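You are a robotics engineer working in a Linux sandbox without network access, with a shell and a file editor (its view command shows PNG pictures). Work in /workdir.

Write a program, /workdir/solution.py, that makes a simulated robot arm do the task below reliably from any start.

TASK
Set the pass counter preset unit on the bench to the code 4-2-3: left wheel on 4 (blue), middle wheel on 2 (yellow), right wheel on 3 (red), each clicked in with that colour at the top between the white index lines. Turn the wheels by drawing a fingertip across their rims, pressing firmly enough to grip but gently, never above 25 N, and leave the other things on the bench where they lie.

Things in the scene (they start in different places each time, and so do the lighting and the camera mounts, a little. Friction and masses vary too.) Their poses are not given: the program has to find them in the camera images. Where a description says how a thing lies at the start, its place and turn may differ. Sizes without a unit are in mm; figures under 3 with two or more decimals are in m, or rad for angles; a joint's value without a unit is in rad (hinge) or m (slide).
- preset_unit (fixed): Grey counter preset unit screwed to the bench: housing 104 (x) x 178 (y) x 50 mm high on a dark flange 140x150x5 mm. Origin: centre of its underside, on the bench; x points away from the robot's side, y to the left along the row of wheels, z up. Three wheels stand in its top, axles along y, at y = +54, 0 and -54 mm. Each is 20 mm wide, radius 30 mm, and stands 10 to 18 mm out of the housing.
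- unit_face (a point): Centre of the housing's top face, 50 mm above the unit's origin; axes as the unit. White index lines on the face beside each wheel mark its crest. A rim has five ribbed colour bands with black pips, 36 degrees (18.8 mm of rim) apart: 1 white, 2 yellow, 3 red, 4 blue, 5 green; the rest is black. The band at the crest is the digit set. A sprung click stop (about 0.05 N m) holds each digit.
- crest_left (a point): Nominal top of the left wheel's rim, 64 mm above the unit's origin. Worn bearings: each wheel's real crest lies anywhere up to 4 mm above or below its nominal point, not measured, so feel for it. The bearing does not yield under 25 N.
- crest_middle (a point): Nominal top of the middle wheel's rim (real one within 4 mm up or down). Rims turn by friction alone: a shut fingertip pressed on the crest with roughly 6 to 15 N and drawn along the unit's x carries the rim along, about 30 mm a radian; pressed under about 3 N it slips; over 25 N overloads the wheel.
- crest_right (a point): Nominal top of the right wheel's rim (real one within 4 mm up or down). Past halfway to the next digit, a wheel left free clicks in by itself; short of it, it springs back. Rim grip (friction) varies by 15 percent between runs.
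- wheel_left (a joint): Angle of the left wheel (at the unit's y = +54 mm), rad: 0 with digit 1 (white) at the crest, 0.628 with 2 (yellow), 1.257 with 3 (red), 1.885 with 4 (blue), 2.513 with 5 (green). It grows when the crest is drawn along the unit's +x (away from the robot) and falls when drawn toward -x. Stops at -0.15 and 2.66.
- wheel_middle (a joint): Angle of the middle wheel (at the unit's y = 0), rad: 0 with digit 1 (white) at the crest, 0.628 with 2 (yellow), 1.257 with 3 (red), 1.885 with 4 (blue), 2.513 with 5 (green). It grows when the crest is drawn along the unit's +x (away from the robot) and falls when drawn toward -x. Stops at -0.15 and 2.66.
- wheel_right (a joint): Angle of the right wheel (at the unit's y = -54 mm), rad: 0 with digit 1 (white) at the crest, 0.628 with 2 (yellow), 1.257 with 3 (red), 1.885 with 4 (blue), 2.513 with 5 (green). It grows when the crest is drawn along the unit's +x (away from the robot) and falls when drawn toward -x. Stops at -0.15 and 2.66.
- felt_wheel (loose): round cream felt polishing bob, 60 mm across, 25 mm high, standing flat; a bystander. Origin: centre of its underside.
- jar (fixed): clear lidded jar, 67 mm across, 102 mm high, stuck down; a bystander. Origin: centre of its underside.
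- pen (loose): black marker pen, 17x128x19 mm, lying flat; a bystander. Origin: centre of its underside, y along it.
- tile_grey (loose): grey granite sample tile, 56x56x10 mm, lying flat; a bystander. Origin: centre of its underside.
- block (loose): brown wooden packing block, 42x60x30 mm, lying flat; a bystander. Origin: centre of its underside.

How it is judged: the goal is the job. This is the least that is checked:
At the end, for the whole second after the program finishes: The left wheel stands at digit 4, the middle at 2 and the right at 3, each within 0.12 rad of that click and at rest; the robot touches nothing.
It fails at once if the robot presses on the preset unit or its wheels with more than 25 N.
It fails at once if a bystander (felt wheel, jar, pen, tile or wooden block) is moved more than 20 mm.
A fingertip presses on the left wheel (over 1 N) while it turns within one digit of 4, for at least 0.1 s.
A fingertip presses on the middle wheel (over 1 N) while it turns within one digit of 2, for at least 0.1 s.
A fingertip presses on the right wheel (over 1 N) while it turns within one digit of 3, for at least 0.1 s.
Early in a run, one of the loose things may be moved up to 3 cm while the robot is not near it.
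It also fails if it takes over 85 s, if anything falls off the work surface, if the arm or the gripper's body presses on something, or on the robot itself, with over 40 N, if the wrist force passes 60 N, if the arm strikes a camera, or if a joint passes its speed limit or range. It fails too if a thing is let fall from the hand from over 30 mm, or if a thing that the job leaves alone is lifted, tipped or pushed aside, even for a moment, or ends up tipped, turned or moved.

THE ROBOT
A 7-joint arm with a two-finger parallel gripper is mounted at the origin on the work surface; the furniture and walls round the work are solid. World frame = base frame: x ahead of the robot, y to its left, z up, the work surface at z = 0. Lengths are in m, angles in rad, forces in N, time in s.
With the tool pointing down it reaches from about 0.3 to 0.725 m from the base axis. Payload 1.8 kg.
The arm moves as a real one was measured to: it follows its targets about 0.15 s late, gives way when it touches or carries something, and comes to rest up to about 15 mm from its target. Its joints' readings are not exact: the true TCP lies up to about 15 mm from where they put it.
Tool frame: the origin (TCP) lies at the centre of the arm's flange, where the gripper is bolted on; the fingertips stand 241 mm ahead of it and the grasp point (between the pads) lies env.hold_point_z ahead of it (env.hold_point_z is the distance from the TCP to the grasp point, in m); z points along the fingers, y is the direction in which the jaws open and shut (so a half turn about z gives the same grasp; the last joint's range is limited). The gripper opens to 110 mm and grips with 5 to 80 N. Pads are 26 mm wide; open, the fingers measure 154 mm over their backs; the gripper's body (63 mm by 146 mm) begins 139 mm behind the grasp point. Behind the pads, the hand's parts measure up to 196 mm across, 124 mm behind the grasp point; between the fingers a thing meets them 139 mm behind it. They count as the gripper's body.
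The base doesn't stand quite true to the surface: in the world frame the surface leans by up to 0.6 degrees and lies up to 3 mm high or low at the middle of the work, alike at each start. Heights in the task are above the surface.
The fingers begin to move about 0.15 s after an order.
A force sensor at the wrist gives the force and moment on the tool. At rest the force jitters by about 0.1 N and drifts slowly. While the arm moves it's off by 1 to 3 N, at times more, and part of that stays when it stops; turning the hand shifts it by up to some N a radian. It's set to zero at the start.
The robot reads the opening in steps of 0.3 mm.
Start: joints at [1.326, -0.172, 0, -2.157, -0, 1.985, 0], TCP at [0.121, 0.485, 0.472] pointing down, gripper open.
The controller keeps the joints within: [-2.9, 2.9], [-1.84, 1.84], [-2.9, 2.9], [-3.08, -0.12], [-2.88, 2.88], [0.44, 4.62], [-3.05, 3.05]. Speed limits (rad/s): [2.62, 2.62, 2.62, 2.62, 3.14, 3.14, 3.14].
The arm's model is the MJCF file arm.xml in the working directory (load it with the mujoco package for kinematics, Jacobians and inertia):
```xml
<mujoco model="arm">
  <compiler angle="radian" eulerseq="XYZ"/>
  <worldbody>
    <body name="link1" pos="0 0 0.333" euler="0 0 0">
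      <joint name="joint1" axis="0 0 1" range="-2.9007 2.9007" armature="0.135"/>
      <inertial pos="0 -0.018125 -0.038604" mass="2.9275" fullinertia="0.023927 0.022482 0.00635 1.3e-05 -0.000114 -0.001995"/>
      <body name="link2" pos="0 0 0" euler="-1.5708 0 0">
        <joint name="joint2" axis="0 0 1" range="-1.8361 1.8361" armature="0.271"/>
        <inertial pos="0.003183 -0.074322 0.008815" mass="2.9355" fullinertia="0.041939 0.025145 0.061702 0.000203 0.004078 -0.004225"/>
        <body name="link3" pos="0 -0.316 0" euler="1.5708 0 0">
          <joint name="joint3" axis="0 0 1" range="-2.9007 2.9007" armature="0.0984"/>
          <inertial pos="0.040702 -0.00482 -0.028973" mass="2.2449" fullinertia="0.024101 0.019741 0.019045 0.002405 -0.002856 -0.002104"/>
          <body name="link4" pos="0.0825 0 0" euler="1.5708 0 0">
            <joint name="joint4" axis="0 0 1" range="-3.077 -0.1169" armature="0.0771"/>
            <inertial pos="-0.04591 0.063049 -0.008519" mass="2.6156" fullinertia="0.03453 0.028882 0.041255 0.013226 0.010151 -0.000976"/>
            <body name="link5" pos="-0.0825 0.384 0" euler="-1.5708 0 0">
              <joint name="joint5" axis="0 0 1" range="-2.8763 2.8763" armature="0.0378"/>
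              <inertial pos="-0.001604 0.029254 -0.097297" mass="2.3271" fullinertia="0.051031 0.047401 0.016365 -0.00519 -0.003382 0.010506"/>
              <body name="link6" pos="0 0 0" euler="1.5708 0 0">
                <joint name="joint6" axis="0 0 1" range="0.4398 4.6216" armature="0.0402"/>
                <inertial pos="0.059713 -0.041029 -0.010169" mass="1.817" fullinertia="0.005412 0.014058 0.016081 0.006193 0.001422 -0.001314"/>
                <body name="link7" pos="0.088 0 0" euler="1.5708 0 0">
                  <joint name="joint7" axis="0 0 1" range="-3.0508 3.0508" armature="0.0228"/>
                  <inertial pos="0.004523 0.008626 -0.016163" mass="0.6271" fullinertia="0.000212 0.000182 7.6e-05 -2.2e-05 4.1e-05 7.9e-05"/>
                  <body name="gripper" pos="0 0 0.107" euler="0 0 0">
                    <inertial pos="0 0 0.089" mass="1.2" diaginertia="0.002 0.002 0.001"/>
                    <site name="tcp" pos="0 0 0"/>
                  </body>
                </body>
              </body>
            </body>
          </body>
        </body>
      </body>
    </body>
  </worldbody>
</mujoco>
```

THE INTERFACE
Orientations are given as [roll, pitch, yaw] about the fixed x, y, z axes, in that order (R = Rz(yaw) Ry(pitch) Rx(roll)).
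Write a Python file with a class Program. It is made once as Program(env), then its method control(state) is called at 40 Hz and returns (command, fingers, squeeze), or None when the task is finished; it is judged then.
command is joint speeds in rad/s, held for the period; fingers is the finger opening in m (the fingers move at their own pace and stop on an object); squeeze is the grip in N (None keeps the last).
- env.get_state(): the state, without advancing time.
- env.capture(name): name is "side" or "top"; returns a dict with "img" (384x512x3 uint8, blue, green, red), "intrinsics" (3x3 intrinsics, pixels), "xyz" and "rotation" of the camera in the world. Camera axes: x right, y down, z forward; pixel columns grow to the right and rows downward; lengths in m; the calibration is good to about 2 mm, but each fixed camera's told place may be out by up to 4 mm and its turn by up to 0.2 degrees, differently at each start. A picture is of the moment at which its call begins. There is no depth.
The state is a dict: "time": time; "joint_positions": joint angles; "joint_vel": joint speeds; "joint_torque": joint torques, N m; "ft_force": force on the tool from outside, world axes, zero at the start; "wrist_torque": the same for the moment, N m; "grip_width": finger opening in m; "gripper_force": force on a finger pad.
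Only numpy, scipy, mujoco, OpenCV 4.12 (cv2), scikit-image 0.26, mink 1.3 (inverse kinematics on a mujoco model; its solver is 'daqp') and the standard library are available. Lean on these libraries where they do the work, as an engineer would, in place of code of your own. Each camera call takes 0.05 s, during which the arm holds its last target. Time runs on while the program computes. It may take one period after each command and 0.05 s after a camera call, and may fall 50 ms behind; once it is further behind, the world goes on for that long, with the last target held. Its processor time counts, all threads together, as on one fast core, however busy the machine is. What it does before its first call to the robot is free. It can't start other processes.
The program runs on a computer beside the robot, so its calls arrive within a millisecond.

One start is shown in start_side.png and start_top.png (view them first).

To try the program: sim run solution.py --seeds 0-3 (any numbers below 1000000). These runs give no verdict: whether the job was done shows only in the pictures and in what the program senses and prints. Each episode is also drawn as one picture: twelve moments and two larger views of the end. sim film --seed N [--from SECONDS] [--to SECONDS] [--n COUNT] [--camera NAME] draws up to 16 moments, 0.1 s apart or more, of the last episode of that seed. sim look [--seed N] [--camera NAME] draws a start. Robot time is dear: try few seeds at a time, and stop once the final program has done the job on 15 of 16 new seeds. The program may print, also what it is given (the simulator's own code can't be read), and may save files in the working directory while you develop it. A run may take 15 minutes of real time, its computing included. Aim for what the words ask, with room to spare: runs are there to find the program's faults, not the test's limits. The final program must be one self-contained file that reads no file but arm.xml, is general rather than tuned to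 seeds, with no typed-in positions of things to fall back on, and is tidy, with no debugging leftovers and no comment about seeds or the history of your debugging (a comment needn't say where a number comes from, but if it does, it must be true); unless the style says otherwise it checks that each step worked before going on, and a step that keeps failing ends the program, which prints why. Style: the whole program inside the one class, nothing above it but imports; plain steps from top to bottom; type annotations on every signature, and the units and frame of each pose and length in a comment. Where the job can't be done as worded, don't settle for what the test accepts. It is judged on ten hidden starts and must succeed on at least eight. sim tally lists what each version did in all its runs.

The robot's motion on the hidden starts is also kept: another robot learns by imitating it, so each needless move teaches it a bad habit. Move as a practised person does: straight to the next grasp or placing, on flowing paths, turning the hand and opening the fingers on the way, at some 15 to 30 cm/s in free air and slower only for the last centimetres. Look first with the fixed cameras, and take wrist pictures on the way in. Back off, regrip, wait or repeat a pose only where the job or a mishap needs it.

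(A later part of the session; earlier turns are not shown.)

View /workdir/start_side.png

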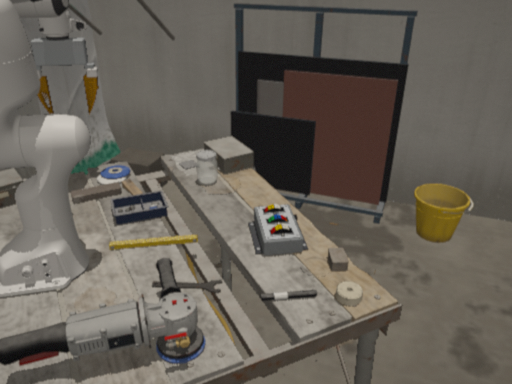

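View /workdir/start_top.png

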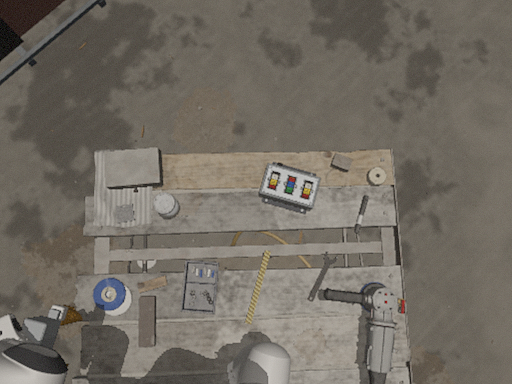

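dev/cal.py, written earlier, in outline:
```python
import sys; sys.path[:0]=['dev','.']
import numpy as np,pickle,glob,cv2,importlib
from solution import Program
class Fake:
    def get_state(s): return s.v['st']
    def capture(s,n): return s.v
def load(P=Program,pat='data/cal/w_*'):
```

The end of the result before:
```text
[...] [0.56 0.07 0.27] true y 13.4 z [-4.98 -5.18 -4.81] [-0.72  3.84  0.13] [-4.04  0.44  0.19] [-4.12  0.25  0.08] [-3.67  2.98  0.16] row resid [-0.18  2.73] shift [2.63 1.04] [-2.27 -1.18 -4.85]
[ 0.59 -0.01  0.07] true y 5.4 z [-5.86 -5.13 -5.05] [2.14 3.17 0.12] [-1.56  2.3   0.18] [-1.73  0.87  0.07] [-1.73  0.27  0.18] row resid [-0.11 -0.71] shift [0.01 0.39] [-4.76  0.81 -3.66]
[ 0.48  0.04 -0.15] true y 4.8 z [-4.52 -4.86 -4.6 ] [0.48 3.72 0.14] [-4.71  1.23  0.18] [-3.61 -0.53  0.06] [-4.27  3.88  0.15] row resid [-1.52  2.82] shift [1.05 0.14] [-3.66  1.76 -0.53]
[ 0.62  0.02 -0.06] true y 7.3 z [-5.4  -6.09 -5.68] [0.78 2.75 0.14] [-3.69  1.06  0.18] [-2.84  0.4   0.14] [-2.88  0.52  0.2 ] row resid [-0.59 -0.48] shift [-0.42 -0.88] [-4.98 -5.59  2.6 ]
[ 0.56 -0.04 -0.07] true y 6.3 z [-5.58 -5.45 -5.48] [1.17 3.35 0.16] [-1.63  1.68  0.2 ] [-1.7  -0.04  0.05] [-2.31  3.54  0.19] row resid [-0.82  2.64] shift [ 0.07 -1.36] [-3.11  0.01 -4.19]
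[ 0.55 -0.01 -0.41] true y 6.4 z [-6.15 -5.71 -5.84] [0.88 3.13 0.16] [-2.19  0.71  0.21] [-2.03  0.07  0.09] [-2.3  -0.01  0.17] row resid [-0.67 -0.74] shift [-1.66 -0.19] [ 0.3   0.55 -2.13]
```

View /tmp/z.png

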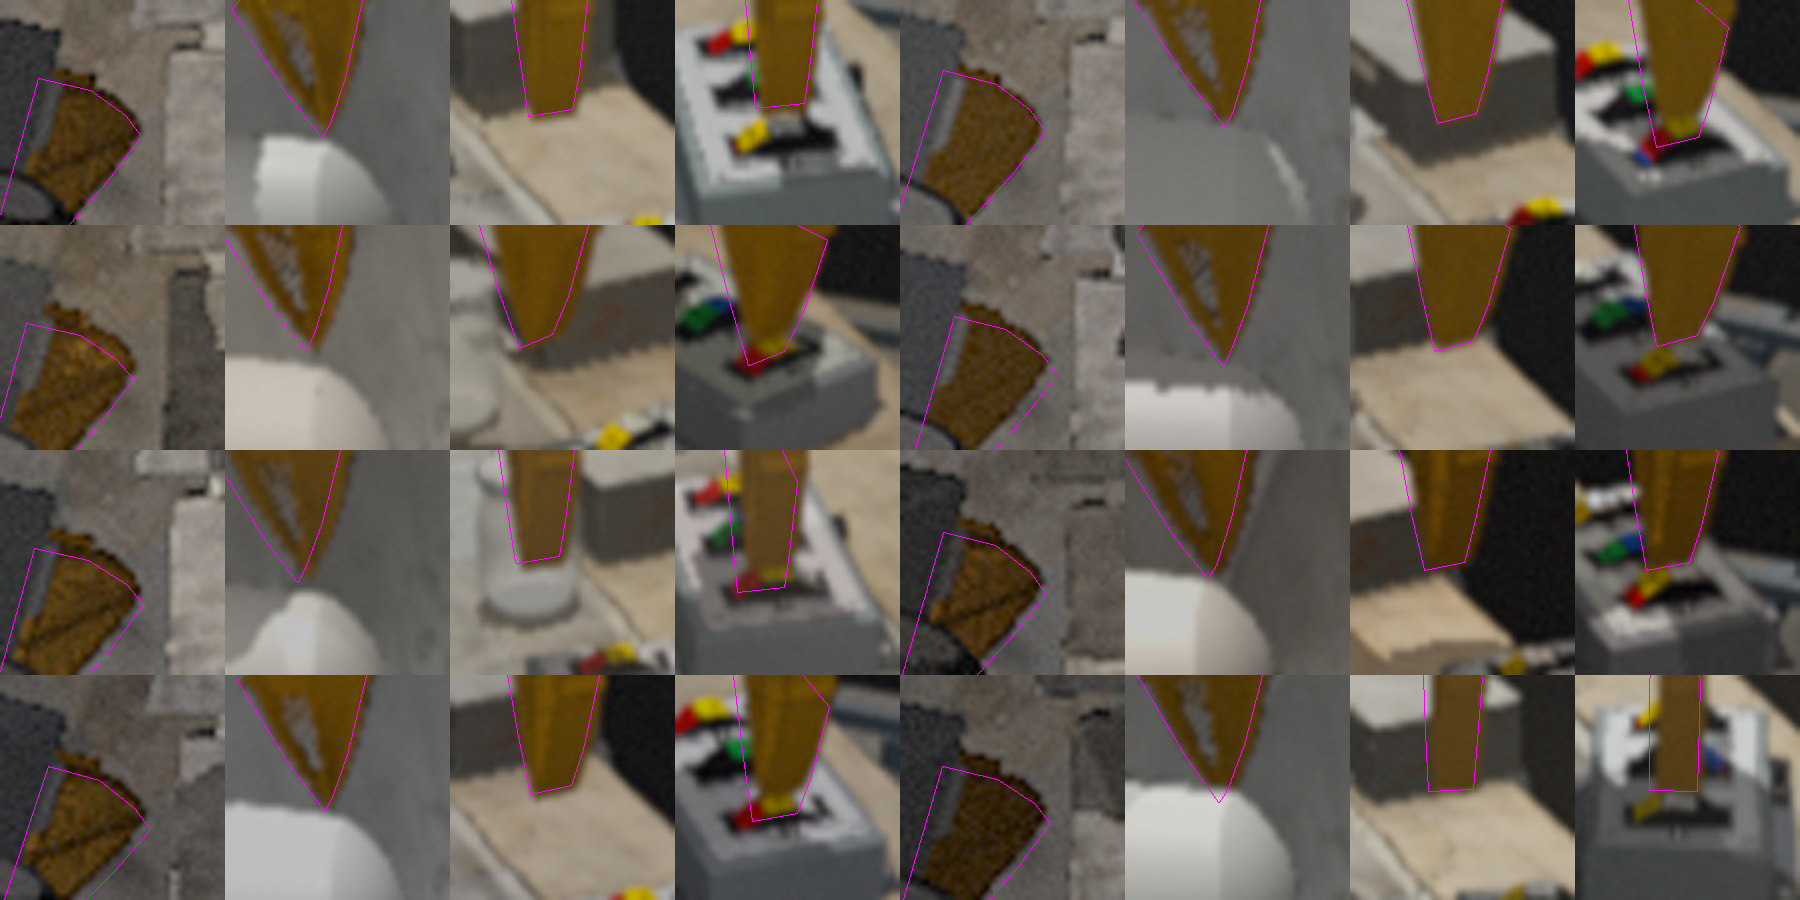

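```bash
cd /workdir; cat > dev/cal2.py <<'E'
import sys; sys.path[:0]=['dev','.']
from cal import *
def obs(d,e,p,pics):
    O=[]
    for v in pics:
        if v['st']['grip_width']>.002: continue
        p.offsets=np.zeros(7); e.v=v; vv=p._picture(v['name']); tip,_,J=p._kinematics(vv['joints'])
        if v['name']=='top' and tip[1]<.46: continue
        p._sight_tip(v['name'])
        A=np.c_[J[:3],np.eye(3)]; H=(p._project(vv,tip+1e-4*A.T)-p._project(vv,tip)).T/1e-4
        O.append((v['name'],tip,H,p.sight[0].copy()))
    return O
E2={}
for f in sorted(glob.glob('data/e2_*')):
    d=pickle.load(open(f,'rb')); E2[round(d['pics'][0]['xyz'][0],5)]=d['pics'][2:]
S=[]
for d,e,p in load():
    O=obs(d,e,p,d['pics'][2:5]); k=round(d['pics'][0]['xyz'][0],5); O2=obs(d,e,p,E2[k]) if k in E2 else None
    H=hits(d); E=[(p._kinematics(q)[0]-p.crests[w])@p.axes*1e3 for q,w in zip(H,(0,0,0,1,2))]
    A=p.axes.T@np.c_[p._kinematics(H[0])[2][:3],np.eye(3)]
    S.append((O,O2,A,-(E[1][1]+E[2][1])/2,-E[0][2]))
def est(O,A,sj,st,nt,ns,touch=None):
    P=np.diag([sj**2]*7+[st**2]*3); H=np.vstack([o[2] for o in O]); y=np.concatenate([o[3] for o in O]); R=np.concatenate([[nt if o[0]=='top' else ns]*2 for o in O])**2
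    if touch is not None: H=np.vstack([H,A[2]*1e3]); y=np.r_[y,touch]; R=np.r_[R,.7**2]
    return A@P@H.T@np.linalg.solve(H@P@H.T+np.diag(R),y)*1e3
def rep(name,sel,*a,touch=None,two=False):
    r=np.array([np.array([0,s[3],s[4]])-est(sel(s[two]),s[2],*a,None if touch is None else s[4]+touch) for s in S if s[two] is not None])
    print('%-28s'%name,a,'y',r[:,1].round(1),'mean %.1f sd %.1f | z mean %.1f sd %.1f'%(r[:,1].mean(),r[:,1].std(),r[:,2].mean(),r[:,2].std()))
for a in [(.008,1e-5,.7,.5),(.008,.003,.7,.5),(.005,.003,.7,.5),(.005,.003,.4,.4),(.005,.004,.5,.3),(.003,.003,.5,.3)]:
    rep('all',lambda O:O,*a); rep('no top',lambda O:O[1:],*a); rep('top+last',lambda O:O[::2],*a); rep('touch',lambda O:O,*a,touch=2.); rep('e2 many',lambda O:O,*a,two=True); print()
E
OMP_NUM_THREADS=1 python dev/cal2.py
```

```text
all                          (0.008, 1e-05, 0.7, 0.5) y [ 2.4  3.9  0.3 -0.7 -4.7 -2.8 -0.2  1.3] mean -0.1 sd 2.6 | z mean -2.7 sd 1.0
no top                       (0.008, 1e-05, 0.7, 0.5) y [ 1.8  3.3  0.5 -0.3 -6.4 -4.8  0.4  1.3] mean -0.5 sd 3.1 | z mean -2.6 sd 1.1
top+last                     (0.008, 1e-05, 0.7, 0.5) y [ 3.7  4.5  0.  -0.5 -2.8 -0.9 -0.4  1.2] mean 0.6 sd 2.3 | z mean -3.0 sd 1.2
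touch                        (0.008, 1e-05, 0.7, 0.5) y [ 2.1  3.2 -0.  -0.2 -4.9 -2.8 -0.5  0.4] mean -0.3 sd 2.4 | z mean -2.1 sd 0.2
e2 many                      (0.008, 1e-05, 0.7, 0.5) y [ 2.2  3.6  0.1 -0.1 -4.2 -2.9] mean -0.2 sd 2.7 | z mean -2.8 sd 1.2

all                          (0.008, 0.003, 0.7, 0.5) y [ 0.3  5.1  2.6  0.2 -3.2  0.8  0.   3.8] mean 1.2 sd 2.4 | z mean -3.1 sd 1.1
no top                       (0.008, 0.003, 0.7, 0.5) y [ 0.2  4.5  3.4 -0.6 -4.9 -0.8 -0.6  2.9] mean 0.5 sd 2.8 | z mean -2.8 sd 1.3
top+last                     (0.008, 0.003, 0.7, 0.5) y [ 4.9  5.2  1.3  2.  -0.6  1.   1.9  3.4] mean 2.4 sd 1.9 | z mean -3.8 sd 1.1
touch                        (0.008, 0.003, 0.7, 0.5) y [ 0.4  2.9  1.3  1.  -4.2 -0.4 -0.8  0.6] mean 0.1 sd 1.9 | z mean -2.2 sd 0.2
e2 many                      (0.008, 0.003, 0.7, 0.5) y [ 1.8  5.5  4.2  0.6 -0.3  4.8] mean 2.8 sd 2.2 | z mean -4.0 sd 1.0

all                          (0.005, 0.003, 0.7, 0.5) y [ 2.1  5.7  4.   1.8 -1.   2.4  1.8  5.1] mean 2.7 sd 2.0 | z mean -3.5 sd 1.1
no top                       (0.005, 0.003, 0.7, 0.5) y [ 1.9  5.1  4.4  0.7 -2.7  1.3  0.8  4. ] mean 1.9 sd 2.4 | z mean -3.2 sd 1.2
top+last                     (0.005, 0.003, 0.7, 0.5) y [6.1 6.  3.5 3.8 1.4 3.  4.  5.4] mean 4.1 sd 1.5 | z mean -4.5 sd 1.0
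touch                        (0.005, 0.003, 0.7, 0.5) y [ 1.8  3.6  2.4  2.2 -2.3  0.9  0.6  1.9] mean 1.4 sd 1.6 | z mean -2.3 sd 0.2
e2 many                      (0.005, 0.003, 0.7, 0.5) y [2.6 5.8 4.7 1.5 0.4 5.9] mean 3.5 sd 2.1 | z mean -4.5 sd 1.0

all                          (0.005, 0.003, 0.4, 0.4) y [ 0.8  5.8  4.1  1.4 -1.3  2.7  1.1  5.2] mean 2.5 sd 2.3 | z mean -3.4 sd 1.1
no top                       (0.005, 0.003, 0.4, 0.4) y [ 0.6  5.1  4.6 -0.  -3.5  1.4 -0.2  3.8] mean 1.5 sd 2.7 | z mean -3.0 sd 1.3
top+last                     (0.005, 0.003, 0.4, 0.4) y [6.2 6.  3.  4.  1.6 2.9 4.1 5.5] mean 4.2 sd 1.5 | z mean -4.6 sd 1.1
touch                        (0.005, 0.003, 0.4, 0.4) y [ 0.9  3.6  2.5  1.8 -2.5  1.1 -0.   1.8] mean 1.2 sd 1.7 | z mean -2.3 sd 0.3
e2 many                      (0.005, 0.003, 0.4, 0.4) y [2.3 6.1 5.1 1.3 1.  6.9] mean 3.8 sd 2.3 | z mean -4.5 sd 1.1

all                          (0.005, 0.004, 0.5, 0.3) y [-1.5  6.   5.2  0.6 -2.1  3.6 -0.1  5.6] mean 2.2 sd 3.1 | z mean -3.4 sd 1.4
no top                       (0.005, 0.004, 0.5, 0.3) y [-2.2  5.5  5.8 -1.6 -4.5  2.8 -2.4  3.8] mean 0.9 sd 3.8 | z mean -2.8 sd 1.7
top+last                     (0.005, 0.004, 0.5, 0.3) y [7.1 6.4 3.9 5.6 3.1 4.1 5.8 7. ] mean 5.4 sd 1.4 | z mean -5.3 sd 1.2
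touch                        (0.005, 0.004, 0.5, 0.3) y [-0.7  3.3  2.9  1.4 -3.6  1.3 -1.   1.5] mean 0.6 sd 2.1 | z mean -2.4 sd 0.4
e2 many                      (0.005, 0.004, 0.5, 0.3) y [1.6 6.1 5.9 0.9 1.1 7.4] mean 3.8 sd 2.7 | z mean -4.4 sd 1.2

all                          (0.003, 0.003, 0.5, 0.3) y [1.7 6.5 5.7 2.6 0.4 4.5 2.3 6.7] mean 3.8 sd 2.2 | z mean -3.7 sd 1.2
no top                       (0.003, 0.003, 0.5, 0.3) y [ 0.9  5.8  5.9  0.3 -1.9  3.7 -0.   4.7] mean 2.4 sd 2.8 | z mean -3.2 sd 1.5
top+last                     (0.003, 0.003, 0.5, 0.3) y [7.7 6.8 5.2 6.4 4.  5.1 6.8 7.9] mean 6.2 sd 1.3 | z mean -5.5 sd 1.1
touch                        (0.003, 0.003, 0.5, 0.3) y [ 1.6  4.2  3.7  2.9 -1.2  2.4  1.1  3.1] mean 2.2 sd 1.6 | z mean -2.6 sd 0.4
e2 many                      (0.003, 0.003, 0.5, 0.3) y [2.6 6.4 5.9 1.9 1.7 8. ] mean 4.4 sd 2.4 | z mean -4.8 sd 1.1
```

```bash
cd /workdir; cp solution.py dev/v1.py; cat > solution.py <<'E'
from collections import deque
from typing import Any, Callable, Generator, Iterator, Optional

import cv2
import mujoco
import numpy as np
from scipy.interpolate import BPoly
from scipy.optimize import least_squares
from scipy.spatial.transform import Rotation


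class Program:
    """Sets the preset unit's three wheels to 4-2-3 by drawing the shut fingertips across their rims.

    Lengths are in m, angles in rad, forces in N, times in s. "World" is the robot's base frame,
    "unit" the preset unit's frame and "tool" the TCP frame. "The tip" is the middle of the straight
    edge in which the shut fingers end. That edge is kept along the unit's x, where it drives a
    wheel as a rack drives a pinion. "Roll" is how far (rad) the tip has turned a wheel since it
    stood centred over the crest.
    """

    # The job.
    NAMES = ("left", "middle", "right")
    CODE = (4, 2, 3)
    PITCH = np.pi / 5                   # rad from one digit to the next
    CLICKED = 0.10                      # rad, the furthest from its click that a set wheel may read
    STROKES = 6                         # strokes allowed on one wheel
    LOOKS = 3                           # pictures allowed for one look

    # The unit: m, unit frame.
    WHEEL_Y = (0.054, 0.0, -0.054)
    RADIUS = 0.030
    FACE_Z = 0.050
    CREST_Z = 0.064
    PLATE = (0.044, 0.0815)             # half sizes in x and y of the light plate on its face
    SLOT = (0.029, 0.013)               # the same for each wheel's slot
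    BAND_HALF_WIDTH = 0.0094
    FELT_HIGHER = 0.0022                # the tip meets a rim this much above where pictures put it
    # Its colours: blue, green, red.
    BANDS = ((185, 195, 200), (25, 160, 180), (20, 22, 150), (135, 72, 25), (55, 125, 35))
    BLACK, GREY, LIGHT = (27, 27, 27), (120, 120, 120), (185, 185, 185)

    # The shut fingers: m, tool frame.
    TIP_Z = 0.241
    EDGE = 0.013                        # half the length of the tip's edge, along x
    SECTIONS = ((0.0, 0.0003), (0.030, 0.0157), (0.085, 0.037))  # behind the tip, half thickness in y

    # The arm, which follows its joint targets like a damped spring.
    PERIOD = 0.025                      # s between commands
    DELAY = 0.08                        # s before it begins to answer one
    START = np.array([1.326, -0.172, 0.0, -2.157, 0.0, 1.985, 0.0])         # rad, first joint targets
    JOINT_STIFFNESS = np.array([40.0, 30.0, 50.0, 25.0, 35.0, 25.0, 10.0])  # N m/rad
    JOINT_DAMPING = np.array([4.0, 6.0, 5.0, 5.0, 3.0, 2.0, 1.0])           # N m s/rad
    TCP_STIFFNESS = np.array([750.0, 750.0, 750.0, 15.0, 15.0, 15.0])       # N/m and N m/rad
    TCP_DAMPING = np.array([37.0, 37.0, 37.0, 2.0, 2.0, 2.0])               # N s/m and N m s/rad
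    FRICTION = np.array([0.7, 1.1, 0.7, 0.8, 0.7, 0.8, 0.45])               # N m
    GIVE = 0.0008                       # m it gives way per N on the tip
    KP, KI, KD = 0.2, 2.5, 0.05         # gains (1, 1/s, s) on the tip's error
    TOP_SPEED = 1.8                     # rad/s, cap on every joint's command

    # A stroke.
    LONGEST = 2.2 * PITCH               # rad; beyond it the tip's soft corner digs into the rim
    PULL_IN = 0.07                      # rad at the end that is left to the click stop
    GAP = 0.006                         # m off the rim at which feeling for it begins
    FEEL_SPEED = 0.02                   # m/s
    DRAW_SPEED = 0.035                  # m/s along the rim, between speeding up and slowing down
    TOUCH, PRESS, OVERLOAD = 2.0, 8.5, 16.0     # N: resting on the rim, gripping it, letting go
    UP = np.array([0.0, 0.0, 1.0])      # world

    def __init__(self, env: Any) -> None:
        self.env = env
        self.model = mujoco.MjModel.from_xml_path("arm.xml")
        self.data = mujoco.MjData(self.model)
        # What brings the arm's readings into line with the cameras: seven joint offsets (rad)
        # and a shift (m, world), with their covariance. The servo takes new values on gradually.
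        self.offsets, self.offsets_in_use = np.zeros(10), np.zeros(10)
        self.offsets_covariance = np.diag([0.008 ** 2] * 7 + [0.003 ** 2] * 3)
        self.shifts = {"top": np.zeros(2), "side": np.zeros(2)}    # pixels, added to projections
        self.tare = np.zeros(3)         # N, world: the force sensor's reading with nothing touched
        # Where the tip is meant to be: x, y, z (m) and the hand's yaw (rad), world; and its rate.
        tip, tool, _ = self._kinematics(self.START, self.offsets)
        self.aim, self.aim_rate = np.append(tip, np.arctan2(tool[1, 0], tool[0, 0])), np.zeros(4)
        self.trail: deque = deque(maxlen=6)     # the last aims, with their times
        self.target = self.START.copy()         # rad, the joint targets the arm holds
        self.course = self.START.copy()         # rad, the same without the lead
        self.lead = np.zeros(7)                 # rad
        self.drag = np.zeros(7)                 # -1 to 1, the way each joint last turned
        self.steps = self._job()

    def control(self, state: dict) -> Optional[tuple]:
        self.now = state["time"]
        self.joints, self.joint_speeds = state["joint_positions"], state["joint_vel"]
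        self.force = state["ft_force"] - self.tare          # N, world
        self.touching = state["gripper_force"] > 0.15
        self.shut = state["grip_width"] < 0.002
        self.offsets_in_use += 0.12 * (self.offsets - self.offsets_in_use)
        self.tip, self.tool, self.jacobian = self._kinematics(self.joints, self.offsets_in_use)
        speeds = next(self.steps, None)
        return None if speeds is None else (speeds, 0.0, 40.0)

    # ------------------------------------------------------------------ the job

    def _job(self) -> Iterator[np.ndarray]:
        """The whole job, as one joint-speed command (rad/s) after another."""
        # 1. Find the unit and read its wheels, while the fingers shut.
        for _ in range(self.LOOKS):
            top, side = self._picture("top"), self._picture("side")
            yield np.zeros(7)
            found = self._find_unit(top, side)
            yield np.zeros(7)
            if found:
                break
        else:
            print("Stopped: the preset unit cannot be made out in the pictures.")
            return

        # 2. Set the wheels from left to right. On the way to the first, both cameras sight the
        #    fingertips, at these shares of the way.
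        self.sightings = [(0.05, "top"), (0.11, "side"), (0.78, "side")]
        try:
            for wheel in range(3):
                yield from self._set_wheel(wheel)
            print("The unit reads " + "-".join(str(digit) for digit in self.CODE) + ".")
        except RuntimeError as reason:
            print(f"Stopped: {reason}.")

        # 3. Raise the hand clear of the unit.
        yield from self._glide(self.aim[:3] + 0.06 * self.UP, np.zeros(3), 0.8)

    def _set_wheel(self, wheel: int) -> Iterator[np.ndarray]:
        """Strokes one wheel until the side camera shows it clicked in at its digit."""
        goal = (self.CODE[wheel] - 1) * self.PITCH          # rad
        strokes, mishap = 0, None
        while abs(goal - self.angles[wheel]) > self.CLICKED:
            if strokes == self.STROKES:
                raise RuntimeError(f"the {self.NAMES[wheel]} wheel reads {self.angles[wheel] / self.PITCH + 1:.1f}"
                                   f" after {strokes} strokes" + (f" ({mishap})" if mishap else ""))
            strokes += 1
            turn = self._next_turn(self.angles[wheel], goal)
            roll = -0.43 * turn         # a little short of half, so the stroke starts on the firm edge
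            yield from self._reach(wheel, roll)
            mishap = yield from self._feel(wheel, roll)
            if mishap is None:
                mishap = yield from self._draw(wheel, turn)
            if mishap is not None:
                print(f"On the {self.NAMES[wheel]} wheel, {mishap}.")
            yield from self._lift(wheel)
            yield from self._check(wheel)

    def _next_turn(self, angle: float, goal: float) -> float:
        """How far (rad) the next stroke turns a wheel: to the goal, or to a click about halfway."""
        way = np.sign(goal - angle)
        if abs(goal - angle) > self.LONGEST:
            goal = round((angle + goal) / 2 / self.PITCH - 0.15 * way) * self.PITCH
        return float(goal - angle - way * min(self.PULL_IN, abs(goal - angle) / 4))

    def _reach(self, wheel: int, roll: float) -> Iterator[np.ndarray]:
        """Brings the tip to just off the rim at `roll`, and zeroes the force sensor on the way."""
        point, normal, _ = self._on_rim(wheel, roll)
        point = point + self.GAP * normal                   # m, world
        distance = np.linalg.norm(point - self.aim[:3])     # m
        duration, start, misses = 0.62 + distance / 0.2, self.now, 0
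        forces: deque = deque(maxlen=8)
        for speeds in self._glide(point, -self.FEEL_SPEED * normal, duration, arch=0.17 * distance):
            yield speeds
            forces.append(self.force)
            share = (self.now - start) / duration
            if self.touching and share > 0.5:
                break
            if self.sightings and self.shut and share > self.sightings[0][0]:
                _, camera = self.sightings.pop(0)
                # The arm soon hides the fingers from above, so only the side camera can try again.
                if not self._sight_tip(camera) and camera == "side":
                    misses += 1
                    if misses == self.LOOKS:
                        raise RuntimeError("the side camera cannot make out the fingertips")
                    self.sightings.insert(0, (share + 0.03, camera))
        drift = np.median(forces, axis=0)                   # N, world
        self.tare, self.force = self.tare + drift, self.force - drift

    def _feel(self, wheel: int, roll: float) -> Generator[np.ndarray, None, Optional[str]]:
        """Lowers the tip until it meets the rim at `roll`. Returns what went wrong, if anything."""
        point, normal, _ = self._on_rim(wheel, roll)        # m, world
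        rate = np.append(-self.FEEL_SPEED * normal, 0.0)    # m/s, world
        while not self.touching and self.force @ normal < 2 * self.TOUCH:
            if (self.aim[:3] - point) @ normal < -0.012:
                return "the tip found no rim"
            yield self._servo(self.aim + rate * self.PERIOD, rate)
        # The height of the touch tells what the side camera cannot: where the tip is along its line of sight.
        tip, _, jacobian = self._kinematics(self.joints, self.offsets)      # m, world
        point, normal, _ = self._on_rim(wheel, self._roll_at(wheel, tip))
        height = (tip - point) @ normal                     # m
        if abs(height) > 0.009:
            return "the tip met something other than the rim"
        self._correct(normal[None] @ self._tip_slopes(jacobian), np.array([-height]), 0.0007)
        self.offsets_in_use = self.offsets.copy()
        self.tip, self.tool, self.jacobian = self._kinematics(self.joints, self.offsets)
        if abs((self.tip - point) @ self.axes[:, 1]) > 0.006:
            return "the tip landed too near the edge of the rim"
        return None

    def _draw(self, wheel: int, turn: float) -> Generator[np.ndarray, None, Optional[str]]:
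        """Presses on the rim, draws it through `turn` (rad) and eases off. Returns what went wrong, if anything."""
        duration = 0.4 + abs(turn) * self.RADIUS / self.DRAW_SPEED
        rolls = BPoly(self._roll_at(wheel, self.tip) + np.array([[0], [0], [turn], [turn]]), [0, duration])
        landed, across = self.tip, self.axes[:, 1]          # m, world; the unit's y
        start = self.now + 0.25
        self.trail.clear()
        while (time := self.now - start) < duration + 0.25:
            slide = (self.tip - landed) @ across            # m
            if abs(slide) > 0.004:
                # It can only have slid off the nearer edge, so the rim's middle lies the other way.
                off_middle = (landed - self.crests[wheel]) @ across         # m
                self._correct(across[None] @ self._tip_slopes(self.jacobian),
                              np.array([0.008 * np.sign(slide) - off_middle]), 0.002)
                return "the tip slid off the side of the rim"
            if np.linalg.norm(self.force) > self.OVERLOAD:
                return "the force rose too high"
            press = np.interp(time, [-0.25, 0.05, duration + 0.05, duration + 0.25],
                              [self.TOUCH, self.PRESS, self.PRESS, self.TOUCH])
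            time = np.clip(time, 0, duration)
            point, normal, tangent = self._on_rim(wheel, float(rolls(time)))
            velocity = tangent * self.RADIUS * rolls(time, 1)               # m/s, world
            yield self._servo(np.append(point, self.pose[2]), np.append(velocity, 0.0), press * normal)
        return None

    def _lift(self, wheel: int) -> Iterator[np.ndarray]:
        """Takes the tip off the rim, square to it, and leaves it rising."""
        _, normal, _ = self._on_rim(wheel, self._roll_at(wheel, self.tip))
        self.aim, self.aim_rate = np.append(self.tip, self.aim[3]), np.zeros(4)
        self.trail.clear()
        point = self.tip + 0.008 * normal                   # m, world
        point[2] = max(point[2], self.crests[wheel][2] + 0.015)
        yield from self._glide(point, 0.06 * self.UP, 0.5)

    def _check(self, wheel: int) -> Iterator[np.ndarray]:
        """Reads the wheel in passing; if the picture is unclear, rises further and looks again."""
        for _ in range(self.LOOKS):
            angle = self._read_wheel(self._picture("side"), wheel)
            if angle is not None:
                self.angles[wheel] = angle
                return
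            yield from self._glide(self.aim[:3] + 0.02 * self.UP, 0.03 * self.UP, 0.4)
        raise RuntimeError(f"the {self.NAMES[wheel]} wheel cannot be read")

    # ------------------------------------------------------------------ the tip on a rim

    def _on_rim(self, wheel: int, roll: float) -> tuple[np.ndarray, np.ndarray, np.ndarray]:
        """The tip's position (m) at `roll`, with the rim's normal and tangent there, all in the world.

        The edge first rolls over the crest; past its end, its corner rides down with the rim.
        """
        flat = np.clip(roll * self.RADIUS, -self.EDGE, self.EDGE)           # m along the edge
        slope = roll - flat / self.RADIUS                                   # rad from the crest
        ahead = self.axes[:, 0]
        normal = np.sin(slope) * ahead + np.cos(slope) * self.UP
        tangent = np.cos(slope) * ahead - np.sin(slope) * self.UP
        return self.crests[wheel] + flat * ahead + self.RADIUS * (normal - self.UP), normal, tangent

    def _roll_at(self, wheel: int, tip: np.ndarray) -> float:
        """The roll (rad) that belongs to a tip position (m, world) on or near the rim."""
        x = (tip - self.crests[wheel]) @ self.axes[:, 0]                    # m, unit frame
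        flat = np.clip(x, -self.EDGE, self.EDGE)
        return float(flat / self.RADIUS + np.arcsin(np.clip((x - flat) / self.RADIUS, -0.8, 0.8)))

    # ------------------------------------------------------------------ moving the arm

    def _glide(self, point: np.ndarray, velocity: np.ndarray, duration: float,
               arch: float = 0.0) -> Iterator[np.ndarray]:
        """Flows on from the present motion to pass `point` (m, world) at `velocity` (m/s, world).

        The hand turns into line with the unit on the way. `arch` (m) raises the later part of the path.
        """
        end, end_rate = np.append(point, self.pose[2]), np.append(velocity, 0.0)
        path = BPoly.from_derivatives(
            [0, duration], [[self.aim, self.aim_rate, np.zeros(4)], [end, end_rate, np.zeros(4)]])
        path.c[3, 0, 2] += arch
        start = self.now - self.PERIOD
        while (time := self.now - start) < duration:
            yield self._servo(path(time), path(time, 1))

    def _servo(self, aim: np.ndarray, aim_rate: np.ndarray, load: Optional[np.ndarray] = None) -> np.ndarray:
        """Joint speeds (rad/s) that carry the tip, fingers down, along with `aim` (as self.aim).

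        With a `load` (N, world), the tip holds that force on itself and follows only along the rim.
        """
        elapsed = self.now - self.trail[-1][0] if self.trail else self.PERIOD
        aim_change = np.clip((aim_rate - self.aim_rate) / elapsed, -1.0, 1.0)
        self.aim, self.aim_rate = aim, aim_rate
        press = 0.0 if load is None else np.linalg.norm(load)

        # The arm answers late, so it is held to what was asked of it one delay ago.
        self.trail.append(np.r_[self.now, aim, aim_rate, press])
        times, *columns = np.array(self.trail).T
        due = np.array([np.interp(self.now - self.DELAY, times, column) for column in columns])
        miss = due[:3] - self.tip                           # m, world
        push = np.zeros(3)                                  # N, world, beyond the first touch
        if load is not None:
            normal = load / press
            tangent = np.cross(self.axes[:, 1], normal)
            miss = tangent * (miss @ tangent) + normal * (self.force @ normal - due[8]) * self.GIVE
            push = self.TOUCH * normal - load
        down = Rotation.from_euler("xyz", [np.pi, 0.0, due[3]]).as_matrix()
        twist = Rotation.from_matrix(down @ self.tool.T).as_rotvec()        # rad, world

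        # Into joint space. A seventh row keeps joint 3 at zero, so the elbow stays up.
        inverse = np.linalg.inv(np.vstack([self.jacobian, np.eye(7)[2]]))
        error = inverse @ np.r_[miss, twist, -self.joints[2]]
        rate, due_rate, change = (inverse[:, [0, 1, 2, 5]] @ each for each in (aim_rate, due[4:8], aim_change))
        self.course += (rate + self.KI * error) * elapsed
        self.drag += (np.sign(rate) - self.drag) * np.minimum(np.abs(rate) * elapsed / 0.002, 0.5)
        lead = self._stretch(rate, change, push) + self.KP * error + self.KD * (due_rate - self.joint_speeds)
        self.lead += 0.6 * (lead - self.lead)
        speeds = np.clip((self.course + self.lead - self.target) / self.PERIOD, -self.TOP_SPEED, self.TOP_SPEED)
        self.target += speeds * self.PERIOD
        return speeds

    def _stretch(self, rate: np.ndarray, change: np.ndarray, push: np.ndarray) -> np.ndarray:
        """How far (rad) the joint targets must lead the joints for a motion (rad/s, rad/s²) and a push (N, world)."""
        self._kinematics(self.joints, self.offsets_in_use)
        inertia, at_tcp = np.zeros((7, 7)), np.zeros((6, 7))
        mujoco.mj_makeM(self.model, self.data)
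        mujoco.mj_fullM(self.model, self.data, inertia)
        mujoco.mj_jacSite(self.model, self.data, at_tcp[:3], at_tcp[3:], self.model.site("tcp").id)
        stiffness = np.diag(self.JOINT_STIFFNESS) + at_tcp.T * self.TCP_STIFFNESS @ at_tcp
        damping = np.diag(self.JOINT_DAMPING) + at_tcp.T * self.TCP_DAMPING @ at_tcp
        torque = inertia @ change + damping @ rate + self.FRICTION * self.drag + self.jacobian[:3].T @ push
        return np.linalg.solve(stiffness, torque)

    # ------------------------------------------------------------------ where the tip really is

    def _kinematics(self, joints: np.ndarray, offsets: np.ndarray) -> tuple[np.ndarray, np.ndarray, np.ndarray]:
        """The tip's position (m), the tool's rotation and the tip's 6x7 Jacobian, all in the world."""
        self.data.qpos[:] = joints + offsets[:7]
        mujoco.mj_kinematics(self.model, self.data)
        mujoco.mj_comPos(self.model, self.data)
        tcp = self.data.site("tcp")
        tool = tcp.xmat.reshape(3, 3).copy()
        tip = tcp.xpos + self.TIP_Z * tool[:, 2]
        jacobian = np.zeros((6, 7))
        mujoco.mj_jac(self.model, self.data, jacobian[:3], jacobian[3:], tip, self.model.body("gripper").id)
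        return tip + offsets[7:], tool, jacobian

    def _tip_slopes(self, jacobian: np.ndarray) -> np.ndarray:
        """How the tip's position (m, world) changes with each of the ten offsets."""
        return np.hstack([jacobian[:3], np.eye(3)])

    def _correct(self, slopes: np.ndarray, surprise: np.ndarray, noise: float) -> None:
        """Kalman update of the offsets by a measurement that came out `surprise` above the prediction."""
        spread = slopes @ self.offsets_covariance @ slopes.T + noise ** 2 * np.eye(len(surprise))
        gain = self.offsets_covariance @ slopes.T @ np.linalg.inv(spread)
        self.offsets = self.offsets + gain @ surprise
        self.offsets_covariance = self.offsets_covariance - gain @ slopes @ self.offsets_covariance

    def _sight_tip(self, camera: str) -> bool:
        """Finds the orange fingers in a new picture and corrects the offsets. False if they don't show."""
        view = self._picture(camera)
        tip, _, jacobian = self._kinematics(view["joints"], self.offsets)   # m, world
        centre, corners = self._project(view, tip), self._finger_corners(view)
        # In pixels. From above, only the last of the fingers shows past the hand.
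        radius, noise = (11, 0.7) if camera == "top" else (20, 0.5)
        search = 10
        box = np.r_[centre.astype(int) - radius, 2 * radius + 1, 2 * radius + 1]
        mask = np.hypot(*np.mgrid[-radius:radius + 1, -radius:radius + 1]) <= radius
        colours = self._crop(view, box + [-search, -search, 2 * search, 2 * search])
        orange = colours[..., 2] - 1.25 * colours[..., 0]
        strongest = np.percentile(orange, 98)
        if strongest < 15:
            return False
        orange = np.clip(orange / np.median(orange[orange > strongest / 2]), 0, 1)
        rough = self._match(orange, self._paint_fingers(corners, box), mask, cv2.TM_SQDIFF)
        seen = orange[rough[1]:rough[1] + box[3], rough[0]:rough[0] + box[2]]

        def residual(shift: np.ndarray) -> np.ndarray:
            return (seen - self._paint_fingers(corners + shift, box))[mask]

        fine, misfit = self._fit(residual, np.zeros(2), np.full(2, 0.3))
        if misfit > 0.3:
            return False
        slopes = (self._project(view, tip + 1e-4 * self._tip_slopes(jacobian).T) - centre).T / 1e-4
        self._correct(slopes, rough - search + fine, noise)
        return True

    def _finger_corners(self, view: dict) -> np.ndarray:
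        """The pixels of `view` at which the corners of the shut fingers should lie."""
        tip, tool, _ = self._kinematics(view["joints"], self.offsets)       # m, world
        corners = np.array([(x * self.EDGE, y * half, -back)                # m from the tip, tool axes
                            for back, half in self.SECTIONS for x in (-1, 1) for y in (-1, 1)])
        return self._project(view, tip + corners @ tool.T)

    def _paint_fingers(self, corners: np.ndarray, box: np.ndarray) -> np.ndarray:
        """The share of each pixel of `box` that is covered by fingers with these corner pixels."""
        outline = cv2.convexHull(corners.astype(np.float32))[:, 0]
        return self._paint([(outline, (255, 255, 255))], box, (0, 0, 0))[..., 0] / 255

    # ------------------------------------------------------------------ seeing the unit

    def _find_unit(self, top: dict, side: dict) -> bool:
        """Fits a painting of the unit to both pictures. False if it doesn't look like them."""
        self.pose = self._search_unit(top)                  # x, y (m) and yaw (rad), world
        self.angles = np.zeros(3)                           # rad, as the wheels' joints
        self.rises = np.zeros(3)                            # m, each crest above its nominal point
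        face = np.vstack([self._rectangle(0.049, 0.086), self._wheel_hull(0), self._wheel_hull(2)])  # m, unit
        if self._fit_from_top(top, face) > 0.7 or self._fit_from_side(side, face) > 0.7:
            return False
        self.axes = Rotation.from_euler("z", self.pose[2]).as_matrix()      # the unit's, in the world
        heights = self.CREST_Z + self.rises + self.FELT_HIGHER              # m, unit frame
        self.crests = self._to_world(np.column_stack([np.zeros(3), self.WHEEL_Y, heights]), self.pose)  # m, world
        return True

    def _search_unit(self, top: dict) -> np.ndarray:
        """Rough pose (x, y in m, yaw in rad, world) of a light plate with three coloured slots."""
        cell = 0.004                                        # m
        grid = np.stack(np.meshgrid(np.arange(0.2, 0.85, cell), np.arange(-0.5, 0.5, cell), [0.055],
                                    indexing="ij"), -1)[:, :, 0]            # m, world: what the arm can reach
        plan = cv2.remap(top["img"], self._project(top, grid).astype(np.float32), None, cv2.INTER_LINEAR)
        features = np.dstack([plan.min(axis=2), np.ptp(plan, axis=2)])      # whiteness and colourfulness
        ahead, left = np.mgrid[-12:13, -20:21] * cell                       # m from the unit, world axes
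        found = []
        for yaw in np.radians(np.arange(-60, 61, 4)):
            x = ahead * np.cos(yaw) + left * np.sin(yaw)                    # m, unit frame
            y = left * np.cos(yaw) - ahead * np.sin(yaw)
            pattern = np.full((*x.shape, 2), (130, 15), np.float32)
            pattern[(abs(x) < self.PLATE[0]) & (abs(y) < self.PLATE[1])] = 185, 5
            pattern[(abs(x) < self.SLOT[0]) & (abs(y[..., None] - self.WHEEL_Y).min(-1) < self.SLOT[1])] = 50, 70
            _, score, _, (column, row) = cv2.minMaxLoc(cv2.matchTemplate(features, pattern, cv2.TM_CCOEFF_NORMED))
            found.append((score, *grid[row + 12, column + 20, :2], yaw))
        return np.array(max(found)[1:])

    def _fit_from_top(self, top: dict, face: np.ndarray) -> float:
        """Refines the pose and reads the wheels within `face` (m, unit frame). Returns the misfit."""
        halves = np.arange(9) * self.PITCH / 2              # rad
        for wheel in range(3):
            box, mask = self._window(top, self._wheel_hull(wheel))
            paintings = [self._paint_unit(top, box, self.pose, self.rises, np.full(3, angle)) for angle in halves]
            self.angles[wheel] = halves[np.argmin(((self._crop(top, box) - paintings)[:, mask] ** 2).sum(axis=(1, 2)))]
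        box, mask = self._window(top, face)
        seen = self._standardised(self._crop(top, box)[mask])

        def residual(values: np.ndarray) -> np.ndarray:
            return seen - self._standardised(self._paint_unit(top, box, values[:3], self.rises, values[3:])[mask])

        fit, misfit = self._fit(residual, np.r_[self.pose, self.angles],
                                np.array([0.001, 0.001, 0.015, 0.04, 0.04, 0.04]))
        self.pose, self.angles = fit[:3], fit[3:]
        return misfit

    def _fit_from_side(self, side: dict, face: np.ndarray) -> float:
        """Finds the crests' heights, and the shift that makes this camera agree with the top one.

        Looks within `face` (m, unit frame) and returns the misfit.
        """
        search = 9                                          # pixels
        box, mask = self._window(side, face)
        rough = side["shift"] - search + self._match(
            self._crop(side, box + [-search, -search, 2 * search, 2 * search]),
            self._paint_unit(side, box, self.pose, self.rises, self.angles), mask, cv2.TM_CCOEFF_NORMED)
        box, mask = self._window({**side, "shift": rough}, face)
        seen = self._standardised(self._crop(side, box)[mask])

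        def residual(values: np.ndarray) -> np.ndarray:
            view = {**side, "shift": values[:2]}
            return seen - self._standardised(self._paint_unit(view, box, self.pose, values[2:], self.angles)[mask])

        fit, misfit = self._fit(residual, np.r_[rough, self.rises], np.array([0.3, 0.3, 0.001, 0.001, 0.001]))
        self.shifts["side"], self.rises = fit[:2], fit[2:]
        return misfit

    def _read_wheel(self, side: dict, wheel: int) -> Optional[float]:
        """The wheel's angle (rad), or None if unclear. It goes by hue, since the arm shades the unit."""
        box, mask = self._window(side, self._wheel_hull(wheel))
        clear = mask & (self._paint_fingers(self._finger_corners(side), box) < 0.05)
        if clear.sum() < mask.sum() / 2:
            return None
        seen = self._hues(self._crop(side, box)[clear])

        def residual(angle: np.ndarray) -> np.ndarray:
            angles = np.where(np.arange(3) == wheel, angle, self.angles)
            return seen - self._hues(self._paint_unit(side, box, self.pose, self.rises, angles)[clear])

        halves = np.arange(9)[:, None] * self.PITCH / 2     # rad
        rough = halves[np.argmin([np.sum(residual(angle) ** 2) for angle in halves])]
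        fit, misfit = self._fit(residual, rough, np.array([0.04]))
        return float(fit[0]) if misfit < 0.7 else None

    def _paint_unit(self, view: dict, box: np.ndarray, pose: np.ndarray, rises: np.ndarray,
                    angles: np.ndarray) -> np.ndarray:
        """How the unit's face and wheels would look in the pixel `box` of `view`."""
        eye = Rotation.from_euler("z", -pose[2]).apply(view["xyz"] - [*pose[:2], 0])    # m, unit frame
        facing = np.arctan2(eye[0], eye[2] - self.FACE_Z)                   # rad from the crest
        shapes = [(self._rectangle(*self.PLATE), self.LIGHT)]               # m, unit frame; far to near
        shapes += [(self._rectangle(*self.SLOT) + [0, y, 0], self.BLACK) for y in self.WHEEL_Y]
        for y, rise, angle in zip(self.WHEEL_Y, rises, angles):
            # The rim stands out of the housing up to `out` (rad) from the crest, and shows from `low` to `high`.
            out = np.arccos(np.clip(1 - (self.CREST_Z + rise - self.FACE_Z) / self.RADIUS, -1, 1))
            low, high = max(-out, facing - np.pi / 2), min(out, facing + np.pi / 2)
            near = self.BAND_HALF_WIDTH * np.sign(eye[1] - y)               # m, toward the camera
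            shapes.append((self._arc(-out, out, y + near, rise), self.BLACK))
            bands = [(angle - (k + 0.5) * self.PITCH, angle - (k - 0.5) * self.PITCH, colour)
                     for k, colour in enumerate(self.BANDS)]
            for begin, end, colour in [(low, high, self.BLACK)] + bands:
                begin, end = max(begin, low), min(end, high)
                if begin < end:
                    edge = self._arc(begin, end, y + near, rise)
                    shapes.append((np.vstack([edge, edge[::-1] - [0, 2 * near, 0]]), colour))
        return self._paint([(self._project(view, self._to_world(corners, pose)), colour)
                            for corners, colour in shapes], box, self.GREY)

    def _rectangle(self, half_x: float, half_y: float) -> np.ndarray:
        """Corners (m, unit frame) of a rectangle in the middle of the unit's face."""
        return np.array([[1, 1, 1], [1, -1, 1], [-1, -1, 1], [-1, 1, 1]]) * [half_x, half_y, self.FACE_Z]

    def _arc(self, begin: float, end: float, y: float, rise: float) -> np.ndarray:
        """Points (m, unit frame) along a rim at `y`, raised by `rise`, between two angles (rad) from the crest."""
        slopes = np.linspace(begin, end, 7)
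        return np.column_stack([self.RADIUS * np.sin(slopes), np.full(7, y),
                                self.CREST_Z + rise + self.RADIUS * (np.cos(slopes) - 1)])

    def _wheel_hull(self, wheel: int) -> np.ndarray:
        """Points (m, unit frame) that enclose one wheel and its slot."""
        y = self.WHEEL_Y[wheel]
        return np.vstack([self._rectangle(*self.SLOT) + [0, y, 0]]
                         + [self._arc(-0.8, 0.8, y + flank, self.rises[wheel]) for flank in (-0.01, 0.01)])

    def _to_world(self, points: np.ndarray, pose: np.ndarray) -> np.ndarray:
        """Takes points (m) from the frame of a unit at `pose` (as self.pose) into the world."""
        cos, sin = np.cos(pose[2]), np.sin(pose[2])
        return points @ [[cos, sin, 0], [-sin, cos, 0], [0, 0, 1]] + [pose[0], pose[1], 0]

    # ------------------------------------------------------------------ picture tools

    def _picture(self, camera: str) -> dict:
        """A picture with its calibration and the joint readings (rad) of the same moment."""
        joints = self.env.get_state()["joint_positions"]
        view = self.env.capture(camera)
        return {**view, "img": view["img"].astype(np.float32), "joints": joints, "shift": self.shifts[camera],
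                "axes": Rotation.from_euler("xyz", view["rotation"]).as_matrix()}

    def _project(self, view: dict, points: np.ndarray) -> np.ndarray:
        """The pixels (column, row) of points (m, world)."""
        rays = (points - view["xyz"]) @ view["axes"] @ view["intrinsics"].T
        return rays[..., :2] / rays[..., 2:] + view["shift"]

    def _window(self, view: dict, points: np.ndarray) -> tuple[np.ndarray, np.ndarray]:
        """The pixel box (column, row, width, height) round points (m, unit frame), and their hull's mask."""
        pixels = self._project(view, self._to_world(points, self.pose))
        box = np.array(cv2.boundingRect(pixels.astype(np.float32))) + [-2, -2, 4, 4]
        mask = np.zeros((box[3], box[2]), np.uint8)
        cv2.fillConvexPoly(mask, cv2.convexHull(np.round(pixels - box[:2]).astype(np.int32)), 1)
        return box, mask > 0

    def _crop(self, view: dict, box: np.ndarray) -> np.ndarray:
        """The pixels in `box`, with the picture's border repeated where the box overhangs it."""
        return cv2.getRectSubPix(view["img"], box[2:].tolist(), (box[:2] + (box[2:] - 1) / 2).tolist())

    def _paint(self, shapes: list, box: np.ndarray, ground: tuple) -> np.ndarray:
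        """Paints (pixel outline, colour) shapes into `box`, to a quarter pixel, with the lens's blur."""
        canvas = np.full((4 * box[3], 4 * box[2], 3), ground, np.uint8)
        for outline, colour in shapes:
            cv2.fillPoly(canvas, [np.round(64 * (outline - box[:2] + 0.375)).astype(np.int32)], colour, shift=4)
        small = cv2.resize(canvas, None, fx=0.25, fy=0.25, interpolation=cv2.INTER_AREA)
        return cv2.GaussianBlur(small.astype(np.float32), (5, 5), 0.7)

    def _match(self, image: np.ndarray, pattern: np.ndarray, mask: np.ndarray, method: int) -> np.ndarray:
        """The pixel (column, row) of `image` at which the corner of `pattern` fits best."""
        _, _, lowest, highest = cv2.minMaxLoc(cv2.matchTemplate(image, pattern, method, mask=mask.astype(np.float32)))
        return np.array(lowest if method == cv2.TM_SQDIFF else highest)

    def _standardised(self, colours: np.ndarray) -> np.ndarray:
        """Colours freed of the light's overall strength and tint, as one vector."""
        centred = colours - colours.mean(axis=0)
        return centred.ravel() / (centred.std() + 1e-6)

    def _hues(self, colours: np.ndarray) -> np.ndarray:
        """Colours freed of each pixel's own brightness, as one vector."""
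        brightness = colours.mean(axis=1, keepdims=True)
        hues = (colours - brightness) / (brightness + 0.4 * brightness.mean() + 1e-6)
        return hues.ravel() / (hues.std() + 1e-6)

    def _fit(self, residual: Callable[[np.ndarray], np.ndarray], guess: np.ndarray,
             steps: np.ndarray) -> tuple[np.ndarray, float]:
        """Least squares from `guess`, and the rms left. `steps` are wide enough to see past a painting's grain."""

        def moved(move: np.ndarray) -> np.ndarray:
            return residual(guess + (move - 1) * steps).astype(float)

        def slopes(move: np.ndarray) -> np.ndarray:
            return np.array([moved(move + step) - moved(move - step) for step in np.eye(len(move))]).T / 2

        result = least_squares(moved, np.ones(len(guess)), slopes, x_scale=1.0, ftol=2e-3, xtol=0.03, max_nfev=8)
        return guess + (result.x - 1) * steps, float(np.sqrt(np.mean(result.fun ** 2)))
E
cat > dev/offl.py <<'E'
import sys,time; sys.path[:0]=['dev','.']
from cal import *
import v1
class P(Program):
    def _fit(s,*a): r=super()._fit(*a); s.mis=getattr(s,'mis',[])+[r[1]]; return r
R=[]
for f in sorted(glob.glob('data/start_*')):
    d=pickle.load(open(f,'rb')); o=[]
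    for C in (P,v1.Program):
        e=Fake(); p=C(e); V=[]
        for n in ('top','side'): e.v=dict(d[n],st=d['state']); V.append(p._picture(n))
        t=time.process_time(); ok=p._find_unit(*V); t=time.process_time()-t; o.append((p,t,ok))
    p,q=o[0][0],o[1][0]; t=time.process_time(); rd=np.array([p._read_wheel(p._picture('side'),w) for w in range(3)],float); t=time.process_time()-t
    print(o[0][2],'%.2f %.3f'%(o[0][1],t/3),(p.pose-q.pose)*1e3,p.angles-q.angles,(p.rises-q.rises)*1e3,'read',rd-p.angles,np.array(p.mis)); R.append(p.rises)
print(np.mean(R,0)*1e3)
for f in sorted(glob.glob('data/old/w_*')):
    d=pickle.load(open(f,'rb')); e=Fake(); p=P(e); V=[]
    for v in d['pics'][:2]: e.v=v; V.append(p._picture(v['name']))
    p._find_unit(*V)
    for v in d['pics'][2:]:
        e.v=v
        if v['tag'][:5]=='reach': print('sight',p._sight_tip(v['name']),p.mis[-1])
        elif v['tag'][:4]=='lift': w=int(v['tag'][-1]); a=p._read_wheel(p._picture('side'),w); p.angles[w]=a; print(w,a/p.PITCH+1,p.mis[-1])
E
OMP_NUM_THREADS=1 python dev/offl.py
```

```text
True 0.22 0.015 [-0.01  0.04  0.3 ] [0. 0. 0.] [ 0.04 -0.1  -0.14] read [-0.    0.    0.07] [0.4  0.34 0.18 0.22 0.2 ]
True 0.23 0.015 [-0.16 -0.02  2.43] [0.02 0.01 0.01] [-0.16  0.07 -0.05] read [ 0.02  0.03 -0.04] [0.37 0.27 0.24 0.24 0.22]
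True 0.21 0.014 [-0.11  0.06 -4.1 ] [-0.01  0.03  0.03] [ 0.46 -0.18 -0.08] read [ 0.02 -0.04 -0.  ] [0.36 0.33 0.22 0.24 0.22]
True 0.22 0.013 [-0. -0.  0.] [-0. -0. -0.] [-0.13  0.04 -0.04] read [ 0.02  0.   -0.01] [0.37 0.25 0.2  0.34 0.21]
True 0.23 0.016 [0.12 0.07 1.74] [-0.02 -0.01 -0.03] [ 0.16 -0.04  0.2 ] read [ 0.01 -0.01  0.03] [0.38 0.27 0.22 0.24 0.26]
True 0.20 0.017 [ 0.16  0.08 -2.28] [-0.01  0.   -0.01] [ 0.21  0.12 -0.03] read [-0.01  0.03 -0.02] [0.39 0.41 0.26 0.27 0.26]
True 0.20 0.014 [-0.04 -0.17  0.53] [-0.01 -0.    0.01] [ 0.18 -0.05  0.23] read [0.06 0.   0.01] [0.37 0.3  0.26 0.31 0.23]
True 0.19 0.017 [-0.05  0.12  2.52] [ 0.01 -0.01 -0.  ] [-0.01 -0.02  0.1 ] read [-0.05  0.   -0.03] [0.31 0.25 0.3  0.21 0.23]
True 0.23 0.015 [0.03 0.04 2.4 ] [ 0. -0. -0.] [0.2  0.21 0.12] read [ 0.05  0.02 -0.01] [0.4  0.29 0.25 0.31 0.27]
True 0.21 0.014 [-0.11  0.02  1.79] [ 0.01 -0.   -0.  ] [ 0.01 -0.21  0.11] read [-0.    0.09  0.04] [0.38 0.28 0.28 0.23 0.28]
True 0.23 0.012 [0.01 0.03 0.24] [ 0.  0. -0.] [-0.14  0.05 -0.4 ] read [-0.01  0.01  0.02] [0.4  0.27 0.29 0.35 0.31]
True 0.20 0.014 [-0.09 -0.07 -1.  ] [ 0.01 -0.01  0.02] [0.05 0.18 0.06] read [ 0.01 -0.   -0.  ] [0.37 0.31 0.32 0.3  0.29]
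True 0.21 0.014 [ 0.1  -0.02 -1.31] [-0.01  0.01  0.  ] [0.16 0.09 0.13] read [0.04 0.01 0.03] [0.41 0.3  0.19 0.17 0.16]
True 0.19 0.015 [-0.11 -0.01  0.8 ] [0.   0.02 0.  ] [0.09 0.17 0.15] read [ 0.01 -0.01 -0.04] [0.38 0.33 0.24 0.32 0.24]
True 0.21 0.015 [ 0.07 -0.08 -1.56] [-0.01  0.    0.01] [ 0.66  0.16 -0.07] read [ 0.01  0.02 -0.01] [0.35 0.4  0.26 0.32 0.18]
True 0.21 0.013 [ 0.02 -0.01  0.26] [ 0.  0. -0.] [0.07 0.92 0.34] read [-0.01 -0.   -0.  ] [0.36 0.3  0.24 0.29 0.23]
True 0.22 0.014 [-0.07  0.15  2.25] [ 0.    0.   -0.01] [ 0.07 -0.    0.04] read [ 0.03 -0.01  0.04] [0.38 0.3  0.23 0.3  0.23]
True 0.22 0.017 [ 0.11 -0.01  1.23] [-0.01 -0.01 -0.01] [-0.13 -0.03  0.15] read [ 0.   -0.01  0.02] [0.38 0.3  0.22 0.3  0.24]
True 0.21 0.016 [-0.   -0.04  1.47] [ 0.01  0.01 -0.  ] [0.03 0.07 0.13] read [-0.03  0.03 -0.01] [0.35 0.28 0.22 0.33 0.2 ]
True 0.22 0.015 [ 0.07 -0.06 -1.99] [-0.01 -0.01  0.01] [0.11 0.03 0.05] read [-0.    0.02  0.01] [0.48 0.35 0.24 0.25 0.19]
True 0.22 0.017 [ 0.14 -0.04  1.72] [-0.01 -0.02 -0.01] [0.09 0.17 0.  ] read [ 0.04  0.   -0.02] [0.35 0.3  0.25 0.24 0.23]
True 0.22 0.014 [ 0.05 -0.03  1.91] [ 0.01 -0.   -0.  ] [-0.09 -0.05  0.05] read [0.02 0.03 0.  ] [0.41 0.33 0.24 0.32 0.25]
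True 0.22 0.016 [-0.05  0.01 -0.53] [-0.02  0.01  0.  ] [ 0.18 -0.11 -0.02] read [-0.04  0.06  0.02] [0.41 0.27 0.31 0.28 0.24]
True 0.21 0.016 [-0.07 -0.09  4.54] [ 0.05 -0.01 -0.01] [-0.16 -0.08  0.19] read [-0.02 -0.   -0.01] [0.4  0.29 0.27 0.29 0.25]
True 0.20 0.016 [-0.01  0.14 -2.47] [ 0.01 -0.    0.01] [ 0.11  0.12 -0.06] read [-0.01 -0.    0.03] [0.39 0.28 0.2  0.28 0.2 ]
True 0.24 0.014 [-0.11  0.11  2.09] [ 0.    0.01 -0.01] [-0.03  0.06  0.07] read [-0.05  0.02  0.05] [0.41 0.31 0.27 0.3  0.27]
True 0.20 0.014 [ 0.   -0.06 -0.08] [ 0.   -0.02 -0.01] [0.24 0.37 0.07] read [ 0.03  0.02 -0.08] [0.32 0.33 0.29 0.27 0.22]
[-1.92 -1.43 -0.7 ]
sight True 0.12181463531311698
sight True 0.18321299186557902
sight True 0.065978065044516
0 3.0 0.2648173561491564
0 4.022373487797541 0.3274883841269444
1 1.3913201996068396 0.1952780449301571
1 2.008301099954131 0.16091982240005967
2 3.0 0.1868407161567191
sight True 0.128660447176558
sight True 0.16583133534298142
sight True 0.043707563503780134
1 4.279889515887888 0.24372639972056048
1 3.001614844902176 0.23012170365254497
1 4.0 0.22821744110753786
1 4.9771037586753035 0.21431813572455052
2 2.9748970833298958 0.18217608957877549
2 0.9630979563711933 0.23221307032226163
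2 2.976888068351327 0.18626635393415242
2 0.9665474900003166 0.23634949749882148
```

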